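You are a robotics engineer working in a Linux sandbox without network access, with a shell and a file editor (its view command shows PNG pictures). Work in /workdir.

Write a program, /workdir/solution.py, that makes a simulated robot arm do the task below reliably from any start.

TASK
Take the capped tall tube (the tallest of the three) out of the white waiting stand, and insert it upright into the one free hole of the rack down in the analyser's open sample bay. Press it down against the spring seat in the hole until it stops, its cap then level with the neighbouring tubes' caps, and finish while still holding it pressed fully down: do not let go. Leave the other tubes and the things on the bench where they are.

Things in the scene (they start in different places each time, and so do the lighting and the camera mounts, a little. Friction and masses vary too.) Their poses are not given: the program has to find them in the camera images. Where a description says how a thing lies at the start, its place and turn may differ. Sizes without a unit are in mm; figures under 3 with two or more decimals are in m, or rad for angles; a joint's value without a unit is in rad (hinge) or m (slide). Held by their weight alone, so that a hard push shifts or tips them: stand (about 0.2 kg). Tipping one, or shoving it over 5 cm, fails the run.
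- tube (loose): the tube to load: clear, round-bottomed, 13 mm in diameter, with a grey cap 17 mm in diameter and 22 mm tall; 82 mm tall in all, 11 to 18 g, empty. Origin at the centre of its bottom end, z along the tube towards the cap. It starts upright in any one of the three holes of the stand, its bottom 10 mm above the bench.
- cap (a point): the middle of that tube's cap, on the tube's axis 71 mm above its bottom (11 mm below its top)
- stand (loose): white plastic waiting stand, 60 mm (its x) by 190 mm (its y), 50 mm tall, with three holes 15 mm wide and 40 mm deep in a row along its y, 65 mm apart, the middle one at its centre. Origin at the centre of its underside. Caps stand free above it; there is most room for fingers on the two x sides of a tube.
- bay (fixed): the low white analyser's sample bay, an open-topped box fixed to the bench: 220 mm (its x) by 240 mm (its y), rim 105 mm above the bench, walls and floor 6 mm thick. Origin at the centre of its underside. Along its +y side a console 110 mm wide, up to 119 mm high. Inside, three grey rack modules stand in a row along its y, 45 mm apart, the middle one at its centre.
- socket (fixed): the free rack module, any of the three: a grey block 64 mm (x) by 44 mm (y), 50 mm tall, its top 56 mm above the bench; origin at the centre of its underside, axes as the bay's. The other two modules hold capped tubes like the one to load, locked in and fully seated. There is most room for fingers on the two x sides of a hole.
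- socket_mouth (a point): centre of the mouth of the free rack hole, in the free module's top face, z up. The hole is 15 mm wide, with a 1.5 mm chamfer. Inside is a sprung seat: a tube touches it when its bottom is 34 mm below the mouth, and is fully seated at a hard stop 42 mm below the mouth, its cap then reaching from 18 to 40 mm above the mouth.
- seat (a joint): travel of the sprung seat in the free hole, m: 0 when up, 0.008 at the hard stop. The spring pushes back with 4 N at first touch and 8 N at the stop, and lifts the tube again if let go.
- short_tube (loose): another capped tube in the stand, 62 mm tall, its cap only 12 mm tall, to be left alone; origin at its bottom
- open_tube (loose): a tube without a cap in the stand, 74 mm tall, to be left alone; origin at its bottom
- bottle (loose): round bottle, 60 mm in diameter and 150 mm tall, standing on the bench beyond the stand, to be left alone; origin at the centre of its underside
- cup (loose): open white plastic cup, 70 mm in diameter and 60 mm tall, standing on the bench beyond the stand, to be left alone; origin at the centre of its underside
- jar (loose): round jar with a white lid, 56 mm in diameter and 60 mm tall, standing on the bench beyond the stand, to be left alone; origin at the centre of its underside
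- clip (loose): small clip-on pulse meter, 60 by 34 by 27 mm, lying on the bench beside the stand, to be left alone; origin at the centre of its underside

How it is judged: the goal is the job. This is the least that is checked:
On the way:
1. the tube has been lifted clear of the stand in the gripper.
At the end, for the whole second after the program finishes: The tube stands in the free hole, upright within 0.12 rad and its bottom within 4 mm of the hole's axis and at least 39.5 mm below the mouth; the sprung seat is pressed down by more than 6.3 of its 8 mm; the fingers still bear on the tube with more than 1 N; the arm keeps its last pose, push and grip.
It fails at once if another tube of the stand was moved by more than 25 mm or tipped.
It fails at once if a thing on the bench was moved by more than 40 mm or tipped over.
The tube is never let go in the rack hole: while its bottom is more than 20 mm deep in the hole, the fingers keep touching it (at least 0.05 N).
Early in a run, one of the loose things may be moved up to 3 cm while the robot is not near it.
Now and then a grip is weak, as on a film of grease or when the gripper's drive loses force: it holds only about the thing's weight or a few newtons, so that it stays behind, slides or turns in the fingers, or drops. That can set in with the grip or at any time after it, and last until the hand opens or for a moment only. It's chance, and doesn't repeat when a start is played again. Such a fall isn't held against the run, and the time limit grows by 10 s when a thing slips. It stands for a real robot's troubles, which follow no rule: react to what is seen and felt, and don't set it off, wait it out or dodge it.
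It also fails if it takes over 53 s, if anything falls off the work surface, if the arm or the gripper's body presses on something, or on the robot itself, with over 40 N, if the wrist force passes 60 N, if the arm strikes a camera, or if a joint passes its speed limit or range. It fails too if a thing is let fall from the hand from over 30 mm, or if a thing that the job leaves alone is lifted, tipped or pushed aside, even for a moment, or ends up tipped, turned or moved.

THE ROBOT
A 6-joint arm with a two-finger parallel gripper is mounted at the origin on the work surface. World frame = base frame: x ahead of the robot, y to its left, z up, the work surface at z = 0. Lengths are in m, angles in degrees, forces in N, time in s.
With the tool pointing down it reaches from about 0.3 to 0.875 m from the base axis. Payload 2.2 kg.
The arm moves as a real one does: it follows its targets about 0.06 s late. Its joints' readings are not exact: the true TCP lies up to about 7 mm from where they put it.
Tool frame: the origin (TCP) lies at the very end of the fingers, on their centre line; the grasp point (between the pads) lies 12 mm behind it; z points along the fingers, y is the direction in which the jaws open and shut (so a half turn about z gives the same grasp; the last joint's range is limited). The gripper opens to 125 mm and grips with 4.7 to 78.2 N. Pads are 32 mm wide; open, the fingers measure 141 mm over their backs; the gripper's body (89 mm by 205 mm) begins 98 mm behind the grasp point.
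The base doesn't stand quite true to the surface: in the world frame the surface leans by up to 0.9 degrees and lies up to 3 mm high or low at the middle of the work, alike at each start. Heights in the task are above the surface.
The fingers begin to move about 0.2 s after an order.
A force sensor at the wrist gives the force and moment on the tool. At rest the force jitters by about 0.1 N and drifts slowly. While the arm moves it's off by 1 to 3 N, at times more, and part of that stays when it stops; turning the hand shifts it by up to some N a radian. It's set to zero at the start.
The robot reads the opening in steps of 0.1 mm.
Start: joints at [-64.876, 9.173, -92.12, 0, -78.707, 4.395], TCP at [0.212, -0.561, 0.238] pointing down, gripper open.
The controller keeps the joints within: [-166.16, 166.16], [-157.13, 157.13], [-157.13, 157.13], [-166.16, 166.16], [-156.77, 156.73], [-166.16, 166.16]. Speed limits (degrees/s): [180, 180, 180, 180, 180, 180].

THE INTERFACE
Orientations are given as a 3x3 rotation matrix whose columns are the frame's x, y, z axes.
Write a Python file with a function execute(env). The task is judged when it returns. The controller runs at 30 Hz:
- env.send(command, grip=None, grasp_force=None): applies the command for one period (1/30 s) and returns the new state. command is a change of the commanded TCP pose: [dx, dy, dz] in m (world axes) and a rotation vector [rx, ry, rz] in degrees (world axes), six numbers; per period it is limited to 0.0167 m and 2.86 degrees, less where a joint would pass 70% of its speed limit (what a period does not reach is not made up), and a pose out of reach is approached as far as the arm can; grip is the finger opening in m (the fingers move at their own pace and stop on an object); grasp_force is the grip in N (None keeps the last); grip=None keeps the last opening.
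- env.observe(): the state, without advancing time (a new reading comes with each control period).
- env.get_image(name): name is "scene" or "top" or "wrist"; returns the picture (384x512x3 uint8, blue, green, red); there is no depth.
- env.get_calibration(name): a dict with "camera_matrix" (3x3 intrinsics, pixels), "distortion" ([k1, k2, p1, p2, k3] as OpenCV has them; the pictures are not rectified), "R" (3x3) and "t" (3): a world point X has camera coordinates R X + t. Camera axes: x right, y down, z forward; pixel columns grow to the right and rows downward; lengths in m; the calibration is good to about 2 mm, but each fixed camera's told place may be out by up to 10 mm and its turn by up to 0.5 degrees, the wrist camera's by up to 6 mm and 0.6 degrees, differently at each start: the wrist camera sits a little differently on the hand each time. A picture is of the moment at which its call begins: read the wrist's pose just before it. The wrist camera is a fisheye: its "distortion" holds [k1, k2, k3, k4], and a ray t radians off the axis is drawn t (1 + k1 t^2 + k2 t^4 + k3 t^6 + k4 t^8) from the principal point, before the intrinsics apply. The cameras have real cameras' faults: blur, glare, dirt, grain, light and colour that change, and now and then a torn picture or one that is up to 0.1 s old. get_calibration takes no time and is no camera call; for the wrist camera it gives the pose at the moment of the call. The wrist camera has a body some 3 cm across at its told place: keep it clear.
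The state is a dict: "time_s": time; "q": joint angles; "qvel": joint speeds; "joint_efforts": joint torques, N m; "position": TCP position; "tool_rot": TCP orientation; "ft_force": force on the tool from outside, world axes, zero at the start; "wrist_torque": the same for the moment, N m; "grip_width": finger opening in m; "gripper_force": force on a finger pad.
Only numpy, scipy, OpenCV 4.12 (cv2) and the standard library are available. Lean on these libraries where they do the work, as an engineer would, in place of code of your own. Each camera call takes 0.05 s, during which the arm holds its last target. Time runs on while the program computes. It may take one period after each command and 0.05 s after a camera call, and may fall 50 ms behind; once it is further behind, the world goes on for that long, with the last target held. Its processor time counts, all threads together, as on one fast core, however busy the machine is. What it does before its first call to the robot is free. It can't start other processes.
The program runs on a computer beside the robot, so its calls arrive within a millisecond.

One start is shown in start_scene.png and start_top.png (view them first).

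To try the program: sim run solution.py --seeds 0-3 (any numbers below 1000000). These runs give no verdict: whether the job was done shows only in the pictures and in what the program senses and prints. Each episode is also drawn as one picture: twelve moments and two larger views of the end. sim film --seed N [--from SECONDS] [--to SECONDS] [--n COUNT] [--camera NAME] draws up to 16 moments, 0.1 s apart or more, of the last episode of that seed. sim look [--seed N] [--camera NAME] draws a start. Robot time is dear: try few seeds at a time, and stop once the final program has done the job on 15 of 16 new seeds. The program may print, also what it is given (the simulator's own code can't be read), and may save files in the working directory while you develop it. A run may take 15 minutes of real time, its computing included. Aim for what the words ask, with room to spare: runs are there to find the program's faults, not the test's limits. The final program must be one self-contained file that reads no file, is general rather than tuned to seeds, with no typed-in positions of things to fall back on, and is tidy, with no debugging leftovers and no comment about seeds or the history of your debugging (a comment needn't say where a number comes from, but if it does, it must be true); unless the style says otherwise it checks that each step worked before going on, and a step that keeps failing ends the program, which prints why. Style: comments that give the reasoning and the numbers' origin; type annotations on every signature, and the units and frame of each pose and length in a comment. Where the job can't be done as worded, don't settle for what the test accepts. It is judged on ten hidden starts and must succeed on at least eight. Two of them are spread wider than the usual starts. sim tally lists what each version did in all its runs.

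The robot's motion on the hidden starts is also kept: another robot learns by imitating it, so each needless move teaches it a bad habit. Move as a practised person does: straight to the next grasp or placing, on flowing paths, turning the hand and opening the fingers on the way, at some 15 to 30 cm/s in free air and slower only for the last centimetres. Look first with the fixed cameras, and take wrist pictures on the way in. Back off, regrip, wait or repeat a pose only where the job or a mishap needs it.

View /workdir/start_scene.png

View /workdir/start_top.png

```bash
cd /workdir; ls -la; sim --help; sim run --help; sim look --help; nproc; python3 -V
```

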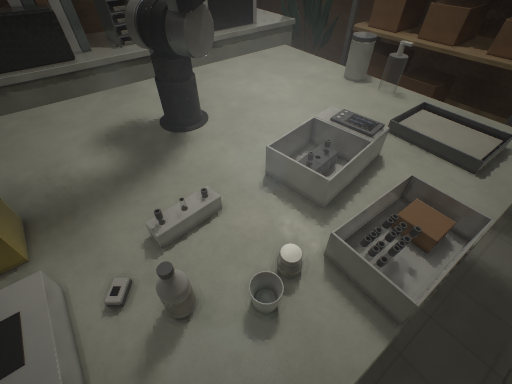

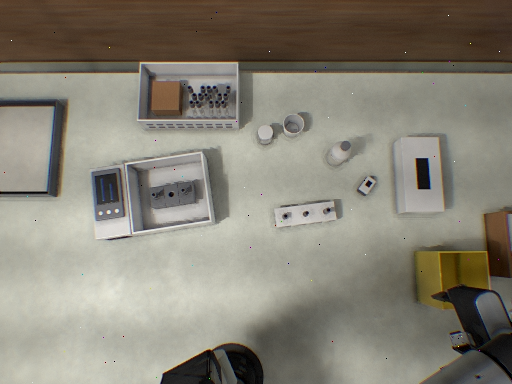

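```text
total 464
drwxr-xr-x  3 agent agent   4096 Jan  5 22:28 .
drwxr-xr-x 23 root  root    4096 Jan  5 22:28 ..
drwxr-xr-x  2 agent agent   4096 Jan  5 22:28 pics
-rw-r--r--  1 agent agent 199939 Jan  1  1970 start_scene.png
-rw-r--r--  1 agent agent 258796 Jan  1  1970 start_top.png
usage: sim [-h] {run,look,film,tally} ...

positional arguments:
  {run,look,film,tally}

options:
  -h, --help            show this help message and exit
usage: sim run [-h] [--seeds SEEDS] [--film] program

positional arguments:
  program

options:
  -h, --help     show this help message and exit
  --seeds SEEDS
  --film
usage: sim look [-h] [--seed SEED] [--camera CAMERA]

options:
  -h, --help       show this help message and exit
  --seed SEED
  --camera CAMERA
4
Python 3.13.15
```

```bash
cd /workdir; mkdir -p d; cat > grab.py <<'E'
import numpy as np, cv2, pickle, time, os
def execute(env):
    s=env.observe(); out={'s':s}
    for n in ['top','scene','wrist']:
        out[n]=(env.get_calibration(n),[env.get_image(n) for _ in range(3 if n!='wrist' else 1)])
    k=len([f for f in os.listdir('d') if f.startswith('st')])
    pickle.dump(out,open(f'd/st_{time.time():.3f}.pkl','wb'))
    print(k,s)
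    for n in ['top','scene','wrist']: print(n,out[n][0], -np.array(out[n][0]['R']).T@out[n][0]['t'])
E
time sim run grab.py --seeds 0-1; ls d pics; sim look --seed 2; sim look --seed 2 --camera wrist; sim tally
```

```text
seed 0: ran (1.65 s)
  peaks (forces smoothed over 0.04 s; joint_speed as a share of its limit): {'wrist_N': 0.15, 'joint_speed': 0.0}
  printed:
    1 {'time_s': 0.0, 'q': array([-64.87571068,   9.53422838, -92.12479043,   0.13858677,
           -78.71212766,   4.39430807]), 'qvel': array([ 0.09154059, -0.03517945, -0.06816776, -0.06029302, -0.11473935,
            0.01214783]), 'joint_efforts': array([ 1.62248441e-01, -3.93508804e+01,  3.40890280e+01, -1.82328120e+00,
            4.64370978e-02,  2.51236128e-03]), 'position': array([ 0.2129304 , -0.56008192,  0.2345306 ]), 'tool_rot': array([[ 3.53512260e-01, -9.35429698e-01, -6.02483340e-04],
           [-9.35406320e-01, -3.53507851e-01,  6.87141034e-03],
           [-6.64070389e-03, -1.86556107e-03, -9.99976210e-01]]), 'ft_force': array([0., 0., 0.]), 'wrist_torque': array([-7.94501187e-05, -1.11788855e-03,  6.76222411e-04]), 'gripper_force': 0.0, 'grip_width': 0.12500799999999998}
    top {'camera_matrix': array([[368.848     ,   0.        , 257.58      ],
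           [  0.        , 368.73066667, 191.24933333],
           [  0.        ,   0.        ,   1.        ]]), 'distortion': array([ 7.630e-03, -4.988e-02, -9.000e-05, -4.700e-04,  3.309e-02]), 'R': array([[ 0.0080271 , -0.99995273, -0.00548626],
           [-0.9852442 , -0.00697077, -0.17101251],
           [ 0.17096619,  0.00677804, -0.98525358]]), 't': array([-0.08175776,  0.5798417 ,  1.13430582])} [ 0.378014   -0.08540033  1.21629052]
    scene {'camera_matrix': array([[263.60888889,   0.        , 255.5       ],
           [  0.        , 263.60888889, 191.5       ],
           [  0.        ,   0.        ,   1.        ]]), 'distortion': array([-0.0091,  0.0116,  0.    ,  0.    ,  0.    ]), 'R': array([[ 0.55710642,  0.83042165,  0.00568493],
           [ 0.5843626 , -0.38715   , -0.71318667],
           [-0.59004474,  0.40064293, -0.7009511 ]]), 't': array([-0.24667118, -0.31021891,  1.12503291])} [ 0.98252217 -0.36599664  0.56875137]
    wrist {'camera_matrix': array([[197.2064,   0.    , 246.4152],
           [  0.    , 197.2576, 202.3096],
           [  0.    ,   0.    ,   1.    ]]), 'distortion': array([-0.02361,  0.00321, -0.00162, -0.00013]), 'R': array([[-9.35442037e-01, -3.53479459e-01, -6.83350284e-04],
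           [-3.43129065e-01,  9.07583127e-01,  2.41982050e-01],
           [-8.49154871e-02,  2.26594659e-01, -9.70280485e-01]]), 't': array([0.01459567, 0.54993231, 0.58973896])} [ 0.25242913 -0.62758172  0.43914843]
seed 1: ran (1.65 s)
  peaks (forces smoothed over 0.04 s; joint_speed as a share of its limit): {'wrist_N': 0.15, 'joint_speed': 0.0}
  printed:
    0 {'time_s': 0.0, 'q': array([-64.87563855,   9.53429449, -92.12489103,   0.13851497,
           -78.71210728,   4.39449887]), 'qvel': array([ 0.02118852,  0.01441385, -0.05316288, -0.02218599,  0.0810285 ,
            0.10091599]), 'joint_efforts': array([ 1.63554230e-01, -3.93587765e+01,  3.40920082e+01, -1.82238696e+00,
            5.30911104e-02,  5.71118839e-03]), 'position': array([ 0.21293031, -0.56008109,  0.23452906]), 'tool_rot': array([[ 3.53510544e-01, -9.35430345e-01, -6.04689421e-04],
           [-9.35406951e-01, -3.53506146e-01,  6.87320052e-03],
           [-6.64316176e-03, -1.86411817e-03, -9.99976196e-01]]), 'ft_force': array([0., 0., 0.]), 'wrist_torque': array([0.01295696, 0.00863748, 0.00488233]), 'gripper_force': 0.0, 'grip_width': 0.12500799999999998}
    top {'camera_matrix': array([[368.848     ,   0.        , 257.58      ],
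           [  0.        , 368.73066667, 191.24933333],
           [  0.        ,   0.        ,   1.        ]]), 'distortion': array([ 7.630e-03, -4.988e-02, -9.000e-05, -4.700e-04,  3.309e-02]), 'R': array([[ 0.01448293, -0.99972569,  0.01840643],
           [-0.98413524, -0.01750769, -0.17655399],
           [ 0.17682782, -0.0155574 , -0.98411884]]), 't': array([-0.09046443,  0.57622528,  1.109405  ])} [ 0.37222012 -0.06309178  1.19518636]
    scene {'camera_matrix': array([[263.60888889,   0.        , 255.5       ],
           [  0.        , 263.60888889, 191.5       ],
           [  0.        ,   0.        ,   1.        ]]), 'distortion': array([-0.0091,  0.0116,  0.    ,  0.    ,  0.    ]), 'R': array([[ 0.57709539,  0.81659627, -0.01146493],
           [ 0.60204425, -0.43487149, -0.6696488 ],
           [-0.55181848,  0.37954883, -0.74258942]]), 't': array([-0.27139884, -0.35385631,  1.08497917])} [ 0.96837174 -0.34406132  0.56562303]
    wrist {'camera_matrix': array([[197.2064,   0.    , 246.4152],
           [  0.    , 197.2576, 202.3096],
           [  0.    ,   0.    ,   1.    ]]), 'distortion': array([-0.02361,  0.00321, -0.00162, -0.00013]), 'R': array([[-9.35442037e-01, -3.53479459e-01, -6.83350284e-04],
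           [-3.43129065e-01,  9.07583127e-01,  2.41982050e-01],
           [-8.49154871e-02,  2.26594659e-01, -9.70280485e-01]]), 't': array([0.01459474, 0.54993206, 0.58973958])} [ 0.25242823 -0.62758195  0.43914909]
2 run
d:
st_1799188133.574.pkl
st_1799188133.596.pkl

pics:
picture: /workdir/pics/look_1.png
picture: /workdir/pics/look_2.png
version 1, grab.py: 2 runs, on seeds 0-1; peak wrist force 0 N, highest fall 0 mm, largest shift of a thing to be left alone 0 mm
The program as it stands hasn't run.

real	0m3.193s
user	0m0.016s
sys	0m0.008s
```

View /workdir/pics/look_1.png

View /workdir/pics/look_2.png

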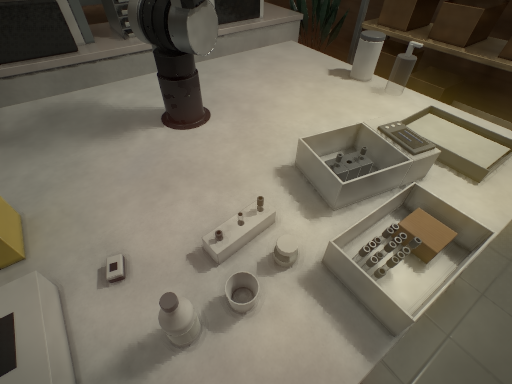

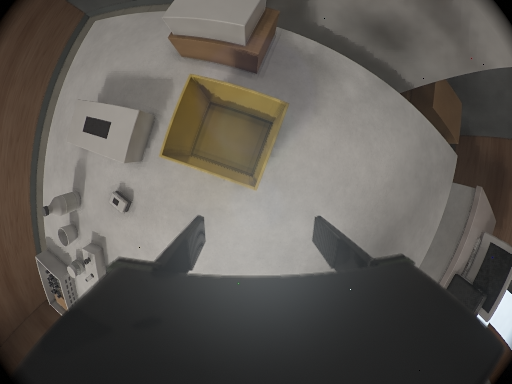

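```bash
cd /workdir; for s in $(seq 0 15); do sim look --seed $s --camera top; done >/dev/null; ls pics; python3 -c "
import cv2,numpy as np
im=[cv2.imread(f'pics/look_{i}.png') for i in range(3,19)]
print(im[0].shape)
cv2.imwrite('m.png',np.vstack([np.hstack(im[i*4:i*4+4]) for i in range(4)]))"
```

View /workdir/m.png

```text
look_1.png
look_10.png
look_11.png
look_12.png
look_13.png
look_14.png
look_15.png
look_16.png
look_17.png
look_18.png
look_2.png
look_3.png
look_4.png
look_5.png
look_6.png
look_7.png
look_8.png
look_9.png
(384, 512, 3)
```

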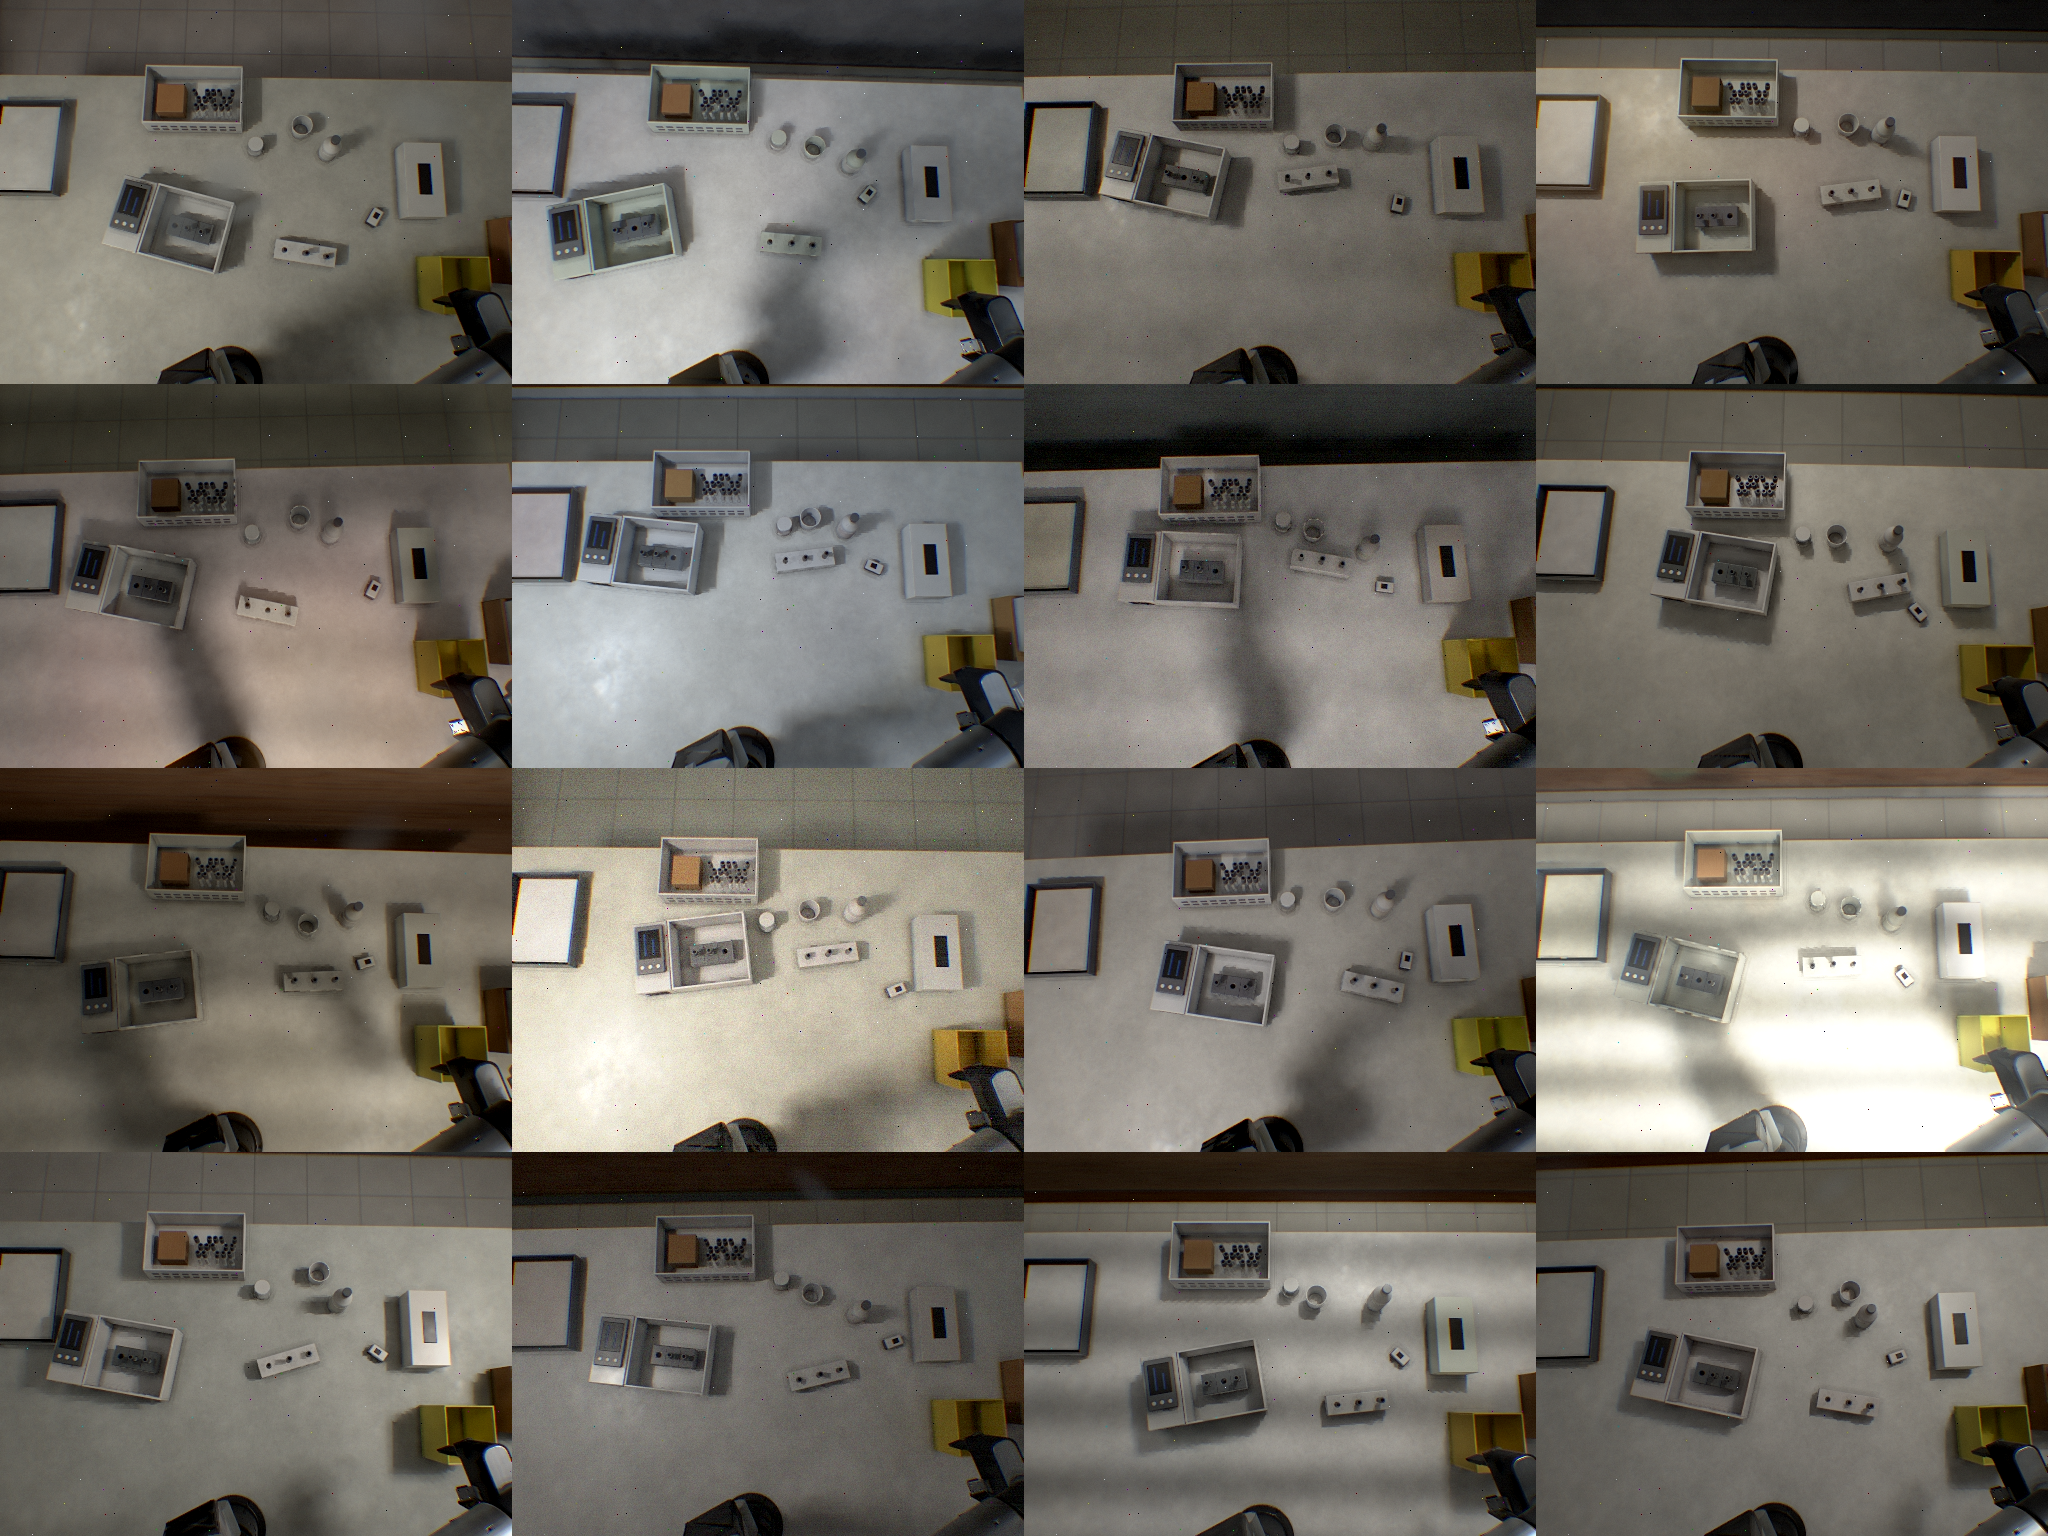

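```bash
cd /workdir; rm d/*; cat > grab.py <<'E'
import numpy as np, cv2, pickle, time, os
def execute(env):
    s=env.observe(); out={'s':s}
    for n in ['top','scene','wrist']:
        out[n]=(env.get_calibration(n),[env.get_image(n) for _ in range(2 if n!='wrist' else 1)])
    f=f'd/tmp_{os.urandom(4).hex()}.pkl'
    pickle.dump(out,open(f,'wb')); print('FILE',f)
E
cat > ren.py <<'E'
import sys,re,os
pre=sys.argv[1]
for l in sys.stdin:
    m=re.match(r'seed (\d+)',l)
    if m: s=m.group(1)
    m=re.search(r'FILE (\S+)',l)
    if m: os.rename(m.group(1),f'd/{pre}_{s}.pkl')
    else: print(l,end='')
E
sim run grab.py --seeds 0-15 | python3 ren.py st | tail -3
python3 -c "
import cv2,numpy as np,pickle
D=[pickle.load(open(f'd/st_{i}.pkl','rb')) for i in range(16)]
im=[d['scene'][1][0] for d in D]
cv2.imwrite('m.png',np.vstack([np.hstack(im[i*4:i*4+4]) for i in range(4)]))
d=D[0];c=d['wrist'][0];s=d['s']
print(s['tool_rot'].T@c['R'].T, s['tool_rot'].T@(-c['R'].T@c['t']-s['position']))
"
```

View /workdir/m.png

```text
  peaks (forces smoothed over 0.04 s; joint_speed as a share of its limit): {'wrist_N': 0.15, 'joint_speed': 0.0}
  printed:
16 run
[[-3.57973891e-05 -9.71864755e-01 -2.35539585e-01]
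 [ 9.99999298e-01 -3.13757247e-04  1.14262002e-03]
 [-1.18437438e-03 -2.35539379e-01  9.71864084e-01]] [ 0.07574082 -0.01346935 -0.20509676]
```

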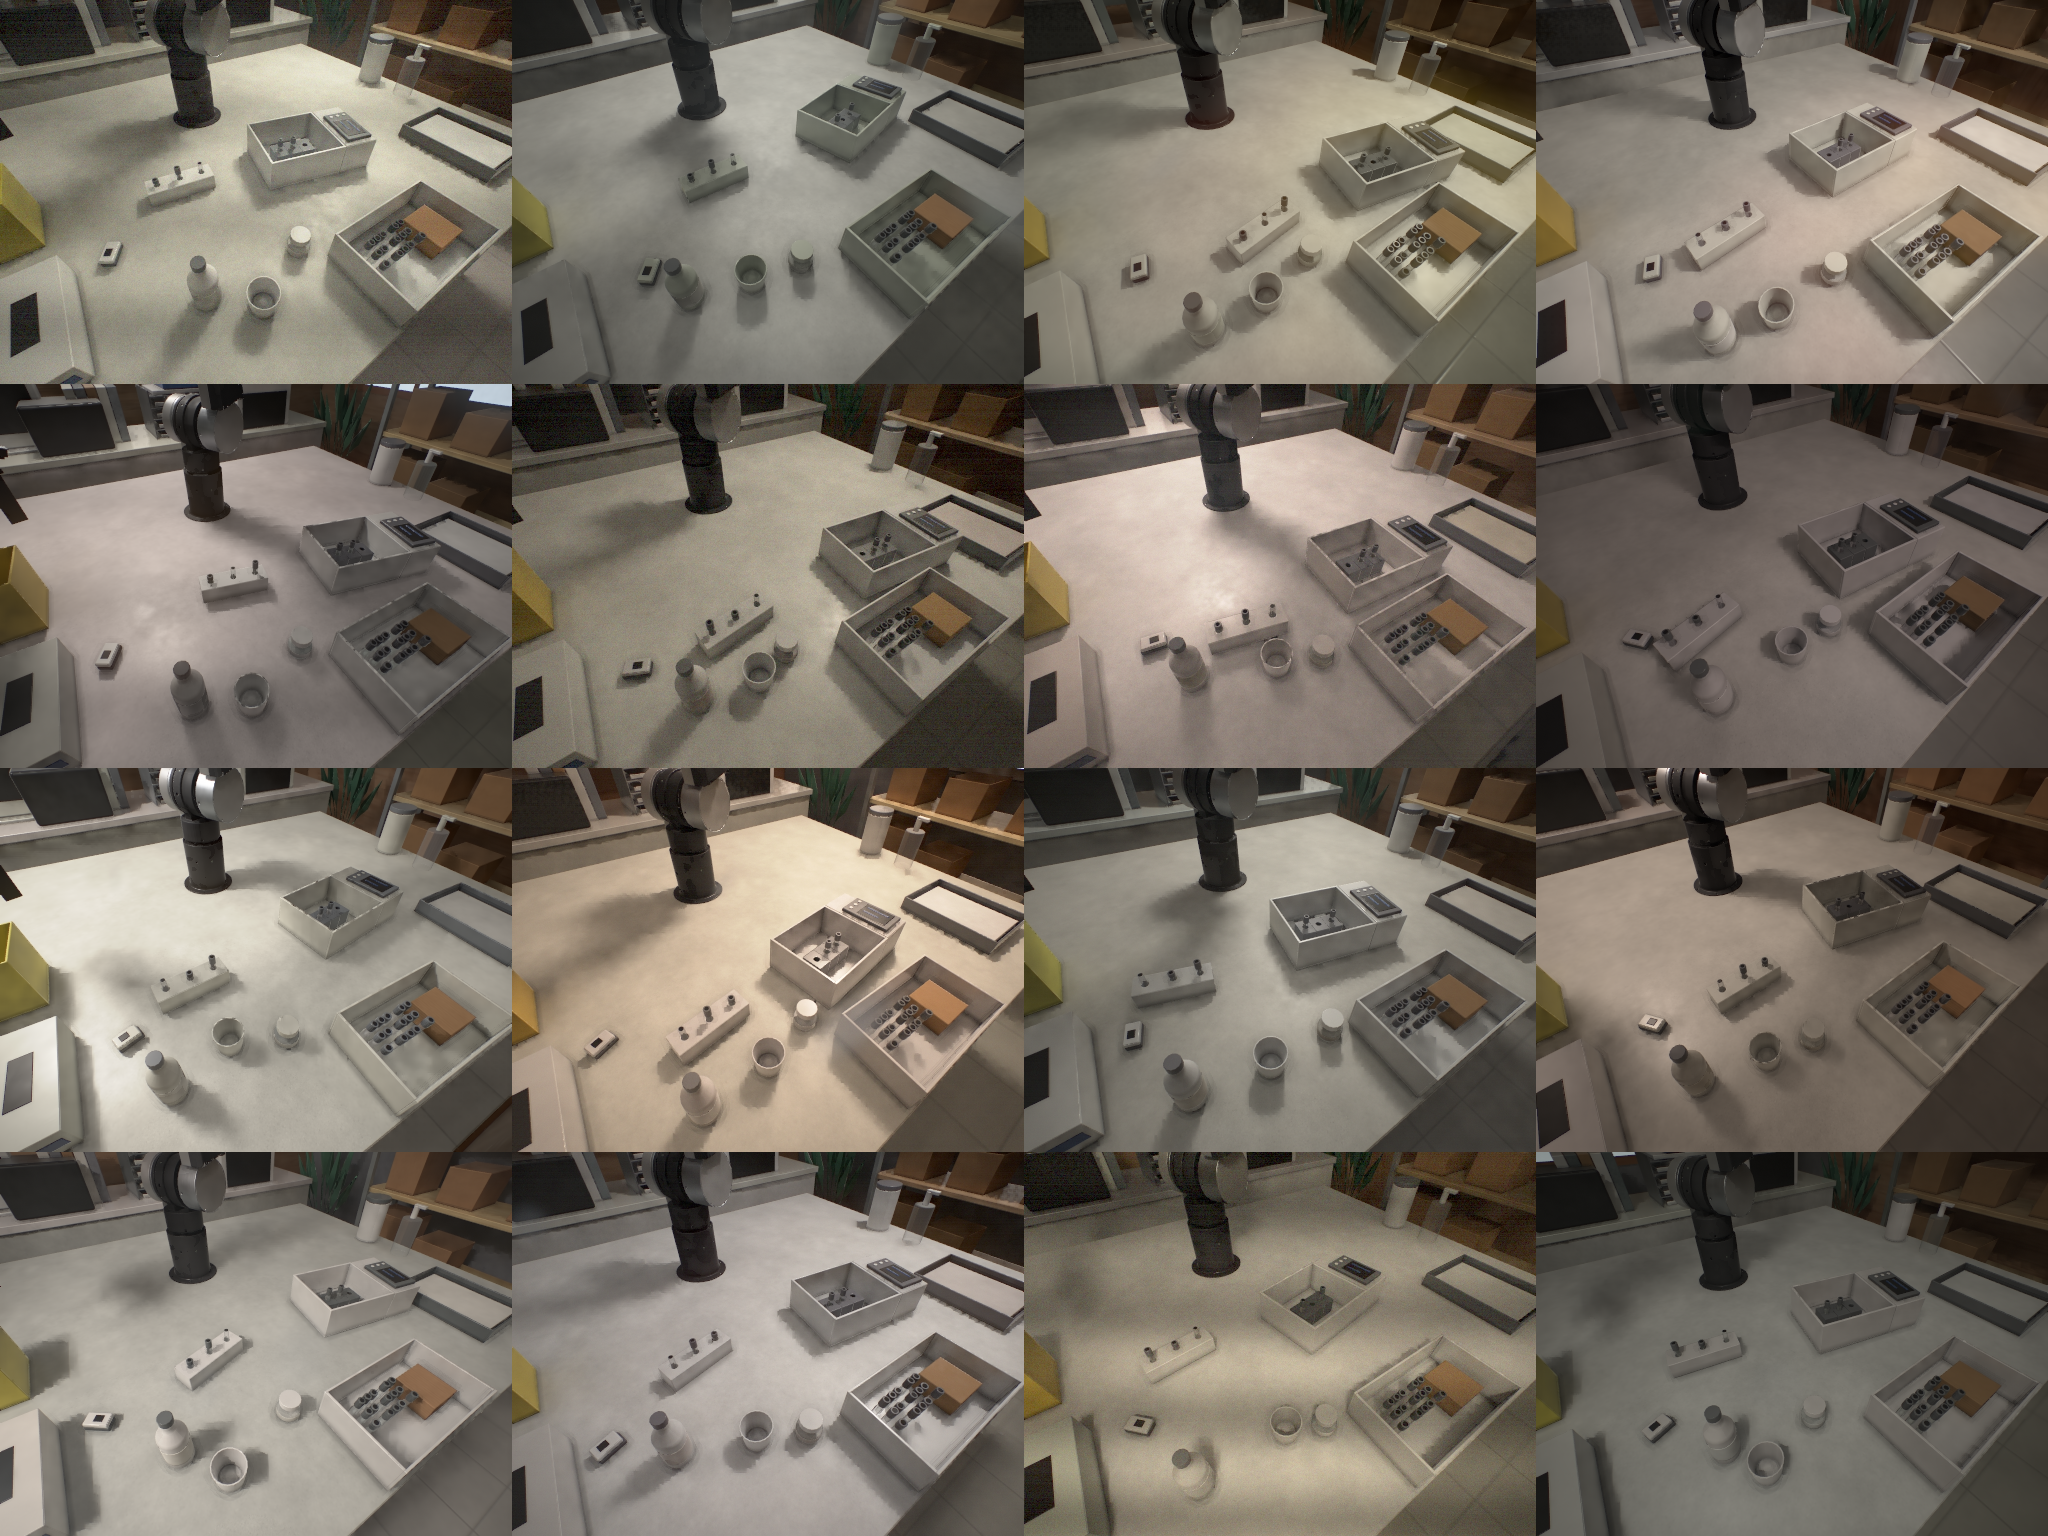

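```bash
cd /workdir; cat > co.py <<'E'
import cv2,numpy as np,pickle,time
from scipy import ndimage as ndi
def proj(c,P):
    P=np.asarray(P,float);sh=P.shape[:-1]
    X=P.reshape(-1,3)@c['R'].T+c['t'];K=c['camera_matrix'];d=c['distortion']
    if len(d)==4: u=cv2.fisheye.distortPoints((X[:,:2]/X[:,2:])[None],K,d)
    else: u=cv2.projectPoints(X,np.zeros(3),np.zeros(3),K,d)[0]
    return u.reshape(*sh,2)
def ortho(img,c,z,x0,y0,nx,ny,s):
    # col -> x, row -> y
    H=np.c_[c['R'][:,0]*s,c['R'][:,1]*s,c['R']@[x0,y0,z]+c['t']]
    m=cv2.initUndistortRectifyMap(c['camera_matrix'],c['distortion'],np.linalg.inv(H),np.eye(3),(nx,ny),cv2.CV_32FC1)
    return cv2.remap(img,*m,cv2.INTER_LINEAR,borderMode=cv2.BORDER_REPLICATE)
S=.003
def search(o,tf,half):
    g=np.arange(-half,half+1)*S;X,Y=np.meshgrid(g,g);best=None
    maps=[]
    yaws=np.radians(np.arange(-45,46,3))
    for a in yaws:
        x=X*np.cos(a)+Y*np.sin(a);y=-X*np.sin(a)+Y*np.cos(a)
        maps.append(cv2.filter2D(o,-1,tf(x,y).astype(np.float32)))
    M=np.array(maps);k,r,c=np.unravel_index(M.argmax(),M.shape)
    m=M.max(0);v=m.max();cv2.circle(m,(c,r),12,0,-1)
    return c,r,yaws[k],v,m.max()
def nrm(m): return m/m.sum()
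def tst(x,y):
    d=np.hypot(x,y-np.clip(np.round(y/.065),-1,1)*.065)
    return nrm((abs(x)<.026)&(abs(y)<.09)&(d>.016))-nrm(d<.008)
def trk(x,y):
    i=(abs(x)<.032)&(abs(y)<.067);o=(abs(x)<.052)&(abs(y)<.087)
    return nrm(o&~i)-nrm(i)
if __name__=='__main__':
  T=[]
  for i in range(16):
    d=pickle.load(open(f'd/st_{i}.pkl','rb'));c,im=d['top']
    g=np.log(cv2.cvtColor(im[0],cv2.COLOR_BGR2GRAY).astype(np.float32)+5)
    row=[]
    for tf,z,y0 in[(tst,.065,-.45),(trk,.056,0)]:
        o=ortho(g,c,z,.3,y0,130,150,S)
        cc,r,a,v,v2=search(o,tf,35);p=np.array([.3+cc*S,y0+r*S,z]);print(i,p,np.degrees(a).round(),round(v,2),round(v2,2))
        for n in['top','scene']:
            u=proj(d[n][0],p);row.append(cv2.resize(cv2.normalize(cv2.getRectSubPix(d[n][1][0],(84,64),tuple(u)),None,0,255,cv2.NORM_MINMAX),None,fx=3,fy=3,interpolation=cv2.INTER_CUBIC))
    T.append(np.hstack(row))
  cv2.imwrite('m.png',np.vstack([np.hstack(T[i*2:i*2+2]) for i in range(8)]))
E
python3 co.py
```

View /workdir/m.png

```text
0 [ 0.387 -0.228  0.065] -9.0 1.16 0.75
0 [0.555 0.324 0.056] 45.0 0.62 0.45
1 [ 0.417 -0.15   0.065] -3.0 1.06 0.79
1 [0.471 0.309 0.056] 0.0 0.42 0.33
2 [ 0.624 -0.132  0.065] 6.0 1.43 1.03
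2 [0.609 0.231 0.056] -15.0 0.54 0.4
3 [ 0.561 -0.27   0.065] 9.0 1.15 0.8
3 [0.507 0.369 0.056] -45.0 0.44 0.37
4 [ 0.48  -0.114  0.065] -15.0 0.85 0.64
4 [0.687 0.447 0.056] -45.0 0.73 0.71
5 [ 0.63  -0.204  0.065] 9.0 1.01 0.83
5 [0.636 0.24  0.056] 0.0 0.39 0.34
6 [ 0.639 -0.213  0.065] -12.0 1.19 0.89
6 [0.687 0.366 0.056] -45.0 0.8 0.64
7 [ 0.555 -0.333  0.065] 12.0 1.2 0.93
7 [0.66  0.321 0.056] 45.0 0.49 0.49
8 [ 0.516 -0.261  0.065] 3.0 1.13 0.75
8 [0.498 0.444 0.056] -45.0 1.2 0.92
9 [ 0.621 -0.249  0.065] 9.0 0.89 0.64
9 [0.663 0.33  0.056] -45.0 0.49 0.41
10 [ 0.486 -0.336  0.065] -15.0 1.11 0.86
10 [0.582 0.3   0.056] 45.0 0.69 0.52
11 [ 0.531 -0.183  0.065] 3.0 0.59 0.42
11 [0.597 0.447 0.056] -3.0 0.41 0.28
12 [ 0.513 -0.156  0.065] 18.0 1.34 0.95
12 [0.513 0.357 0.056] 0.0 0.51 0.49
13 [ 0.474 -0.216  0.065] 12.0 1.21 0.86
13 [0.534 0.216 0.056] -9.0 0.52 0.33
14 [ 0.411 -0.288  0.065] 6.0 1.2 0.81
14 [0.483 0.333 0.056] -45.0 0.57 0.5
15 [ 0.402 -0.24   0.065] -9.0 1.18 0.82
15 [0.585 0.366 0.056] 45.0 0.81 0.61
```

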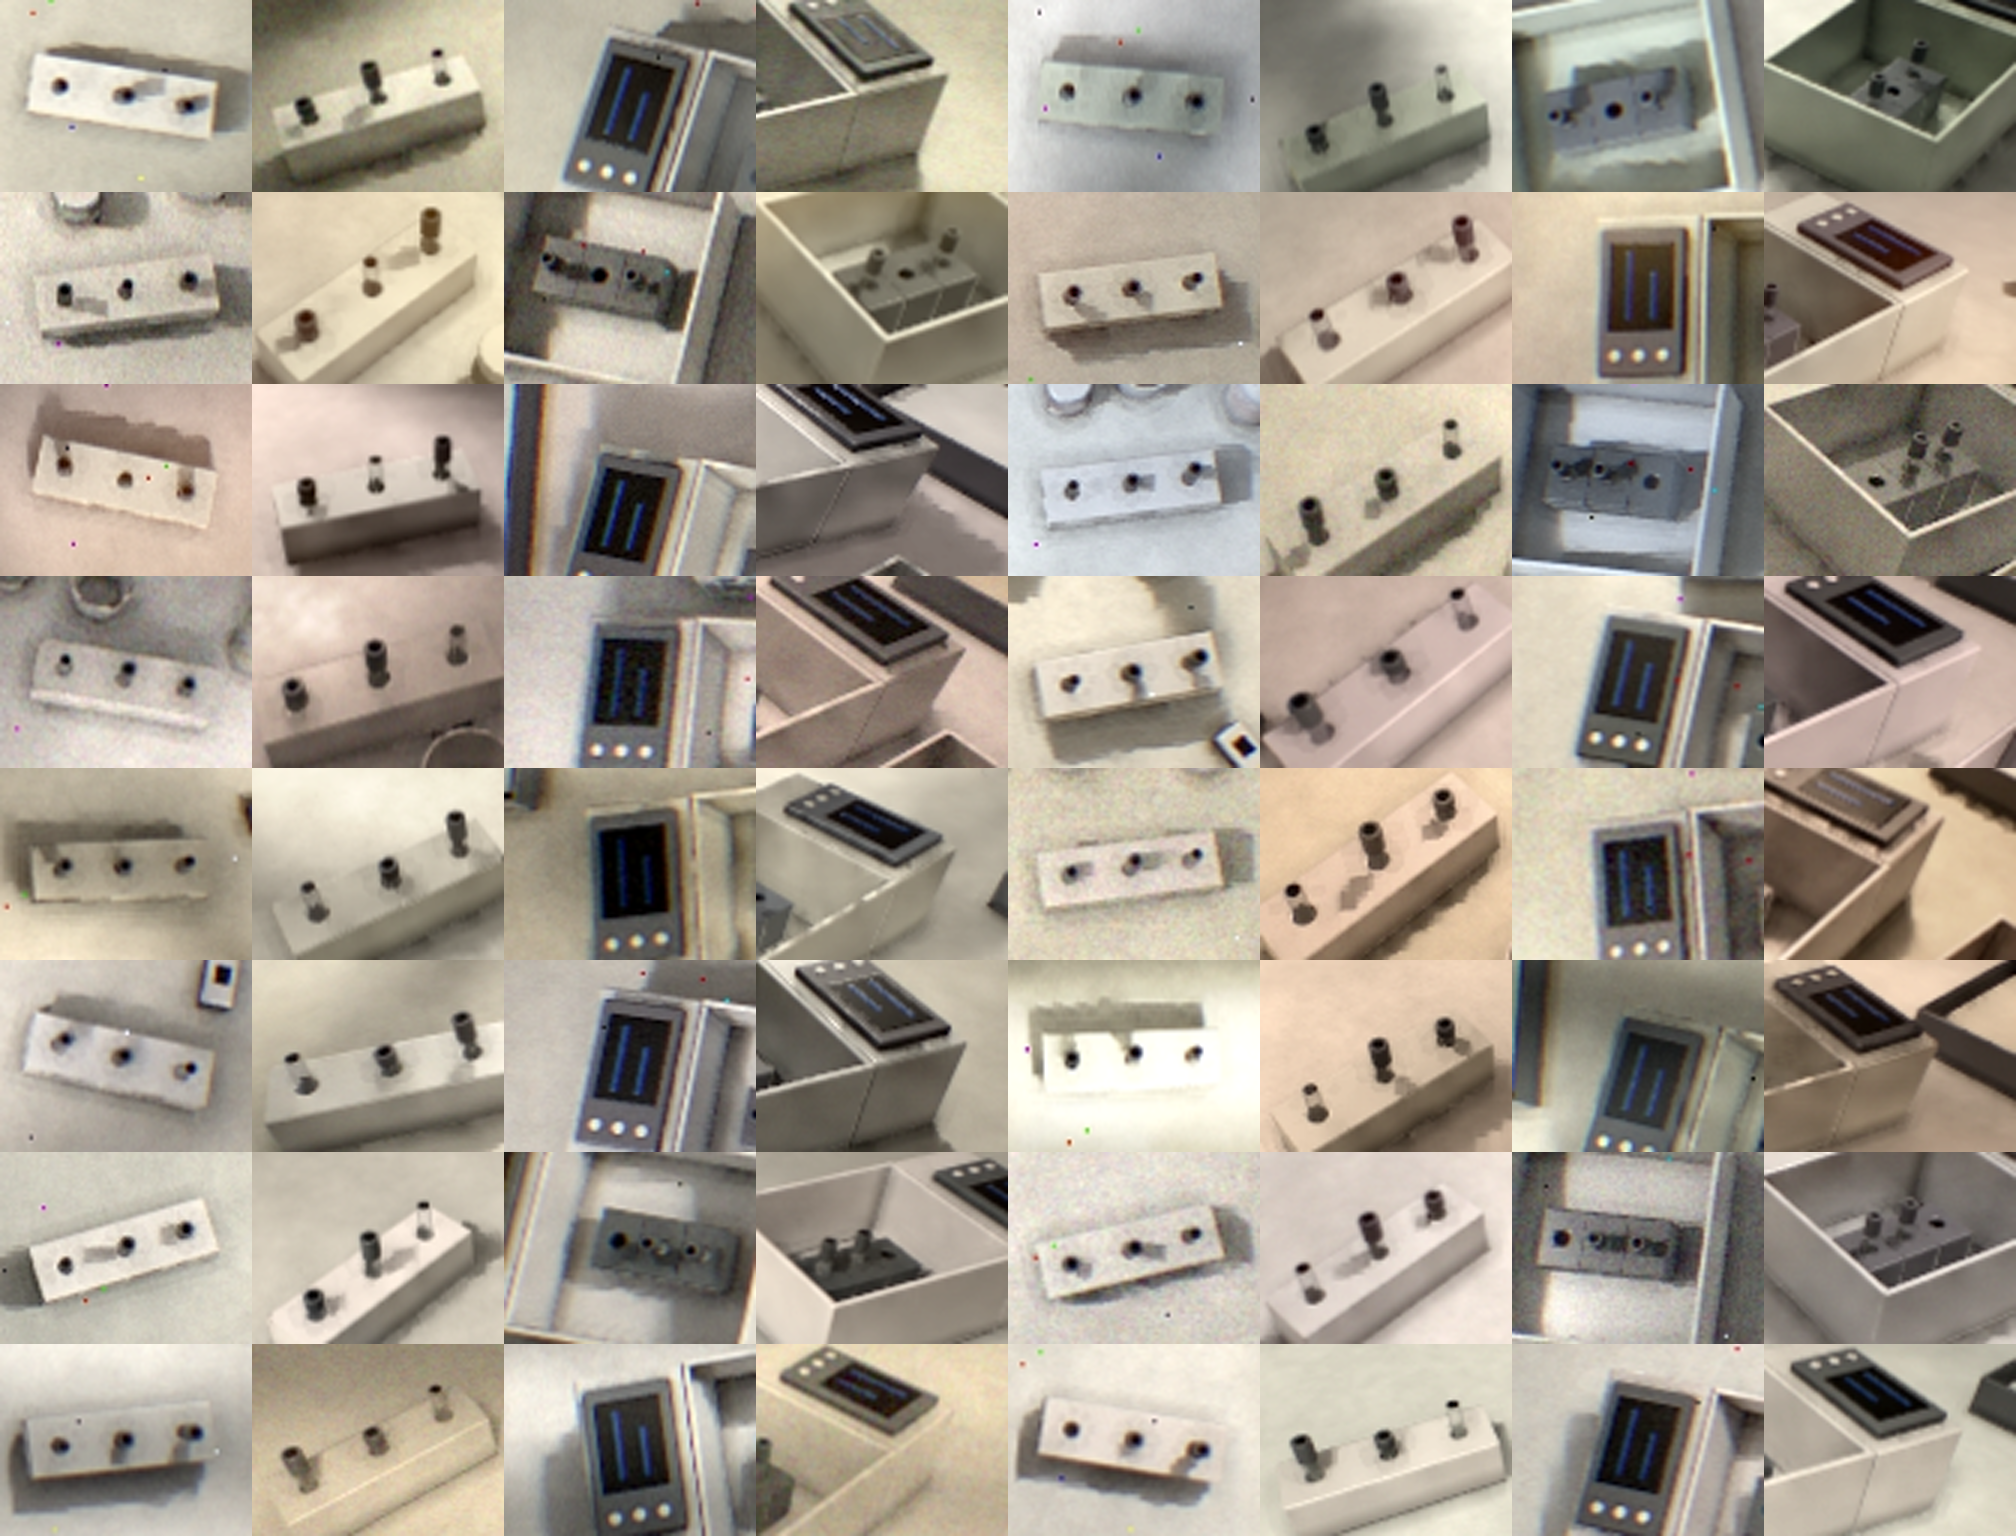

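```bash
cd /workdir; cat > co2.py <<'E'
from co import *
def edges(o):
    o=cv2.GaussianBlur(o,(0,0),.7)
    gx=cv2.Sobel(o,-1,1,0,scale=1/8);gy=cv2.Sobel(o,-1,0,1,scale=1/8)
    n=gx*gx+gy*gy+.03**2
    return [cv2.GaussianBlur(e/n,(0,0),1) for e in (gx*gx-gy*gy,2*gx*gy)]
def bay(g,c):
    x0,y0,nx,ny=.15,-.2,240,280
    rim=edges(ortho(g,c,.105,x0,y0,nx,ny,S));o=ortho(g,c,.056,x0,y0,nx,ny,S);rk=edges(o)
    half=56;gg=np.arange(-half,half+1,dtype=np.float32)*S;X,Y=np.meshgrid(gg,gg);maps=[]
    yaws=np.radians(np.arange(-45,46,3))
    def outline(E,x,y,hx,hy,a):
        t=((abs(abs(x)-hx)<.003)&(abs(y)<hy)).astype(np.float32)-((abs(abs(y)-hy)<.003)&(abs(x)<hx))
        return cv2.filter2D(E[0]*float(np.cos(2*a))+E[1]*float(np.sin(2*a)),-1,t/abs(t).sum())
    for a in yaws:
        x=X*np.cos(a)+Y*np.sin(a);y=-X*np.sin(a)+Y*np.cos(a)
        maps.append(outline(rim,x,y,.107,.117,a)+.5*outline(rk,x,y,.032,.067,a)+np.minimum(cv2.filter2D(o,-1,trk(x,y).astype(np.float32)),.25))
    M=np.array(maps);k,r,cc=np.unravel_index(M.argmax(),M.shape)
    m=M.max(0);v=m.max();cv2.circle(m,(cc,r),8,0,-1)
    return np.array([x0+cc*S,y0+r*S,.056]),yaws[k],v,m.max()
if __name__=='__main__':
  T=[]
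  for i in range(16):
    d=pickle.load(open(f'd/st_{i}.pkl','rb'));c,im=d['top']
    g=np.log(cv2.cvtColor(im[0],cv2.COLOR_BGR2GRAY).astype(np.float32)+5)
    t=time.process_time();p,a,v,v2=bay(g,c);print(i,p,np.degrees(a).round(),round(v,2),round(v2,2),time.process_time()-t)
    row=[]
    for n in['top','scene']:
        u=proj(d[n][0],p);row.append(cv2.resize(cv2.normalize(cv2.getRectSubPix(d[n][1][0],(63,48),tuple(u)),None,0,255,cv2.NORM_MINMAX),None,fx=4,fy=4,interpolation=cv2.INTER_CUBIC))
    T.append(np.hstack(row))
  cv2.imwrite('m.png',np.vstack([np.hstack(T[i*4:i*4+4]) for i in range(4)]))
E
python3 co2.py
```

View /workdir/m.png

```text
0 [0.462 0.136 0.056] -15.0 1.2 0.98 0.449606343
1 [0.459 0.331 0.056] 12.0 1.22 1.04 0.2729268450000002
2 [0.621 0.262 0.056] -12.0 1.26 1.06 0.26951163300000003
3 [0.471 0.16  0.056] 3.0 1.15 1.01 0.27098268300000017
4 [0.564 0.259 0.056] -12.0 1.22 1.04 0.26967611300000005
5 [0.642 0.268 0.056] -6.0 1.18 0.99 0.27226585400000003
6 [0.615 0.166 0.056] -3.0 1.19 0.94 0.2677878760000003
7 [0.579 0.13  0.056] -9.0 1.23 1.0 0.2730809070000002
8 [0.474 0.232 0.056] 9.0 1.23 0.92 0.2745212050000001
9 [0.618 0.124 0.056] 9.0 1.16 0.84 0.27176598399999996
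10 [0.501 0.106 0.056] -9.0 1.29 1.08 0.27051307699999994
11 [0.486 0.247 0.056] -12.0 1.02 0.85 0.2728297770000001
12 [0.51  0.325 0.056] -9.0 1.17 1.01 0.2628661939999999
13 [0.537 0.25  0.056] -6.0 1.18 1.03 0.2668454840000001
14 [0.471 0.13  0.056] 12.0 1.13 0.94 0.2626136040000002
15 [0.495 0.178 0.056] -12.0 1.25 1.06 0.27539498500000015
```

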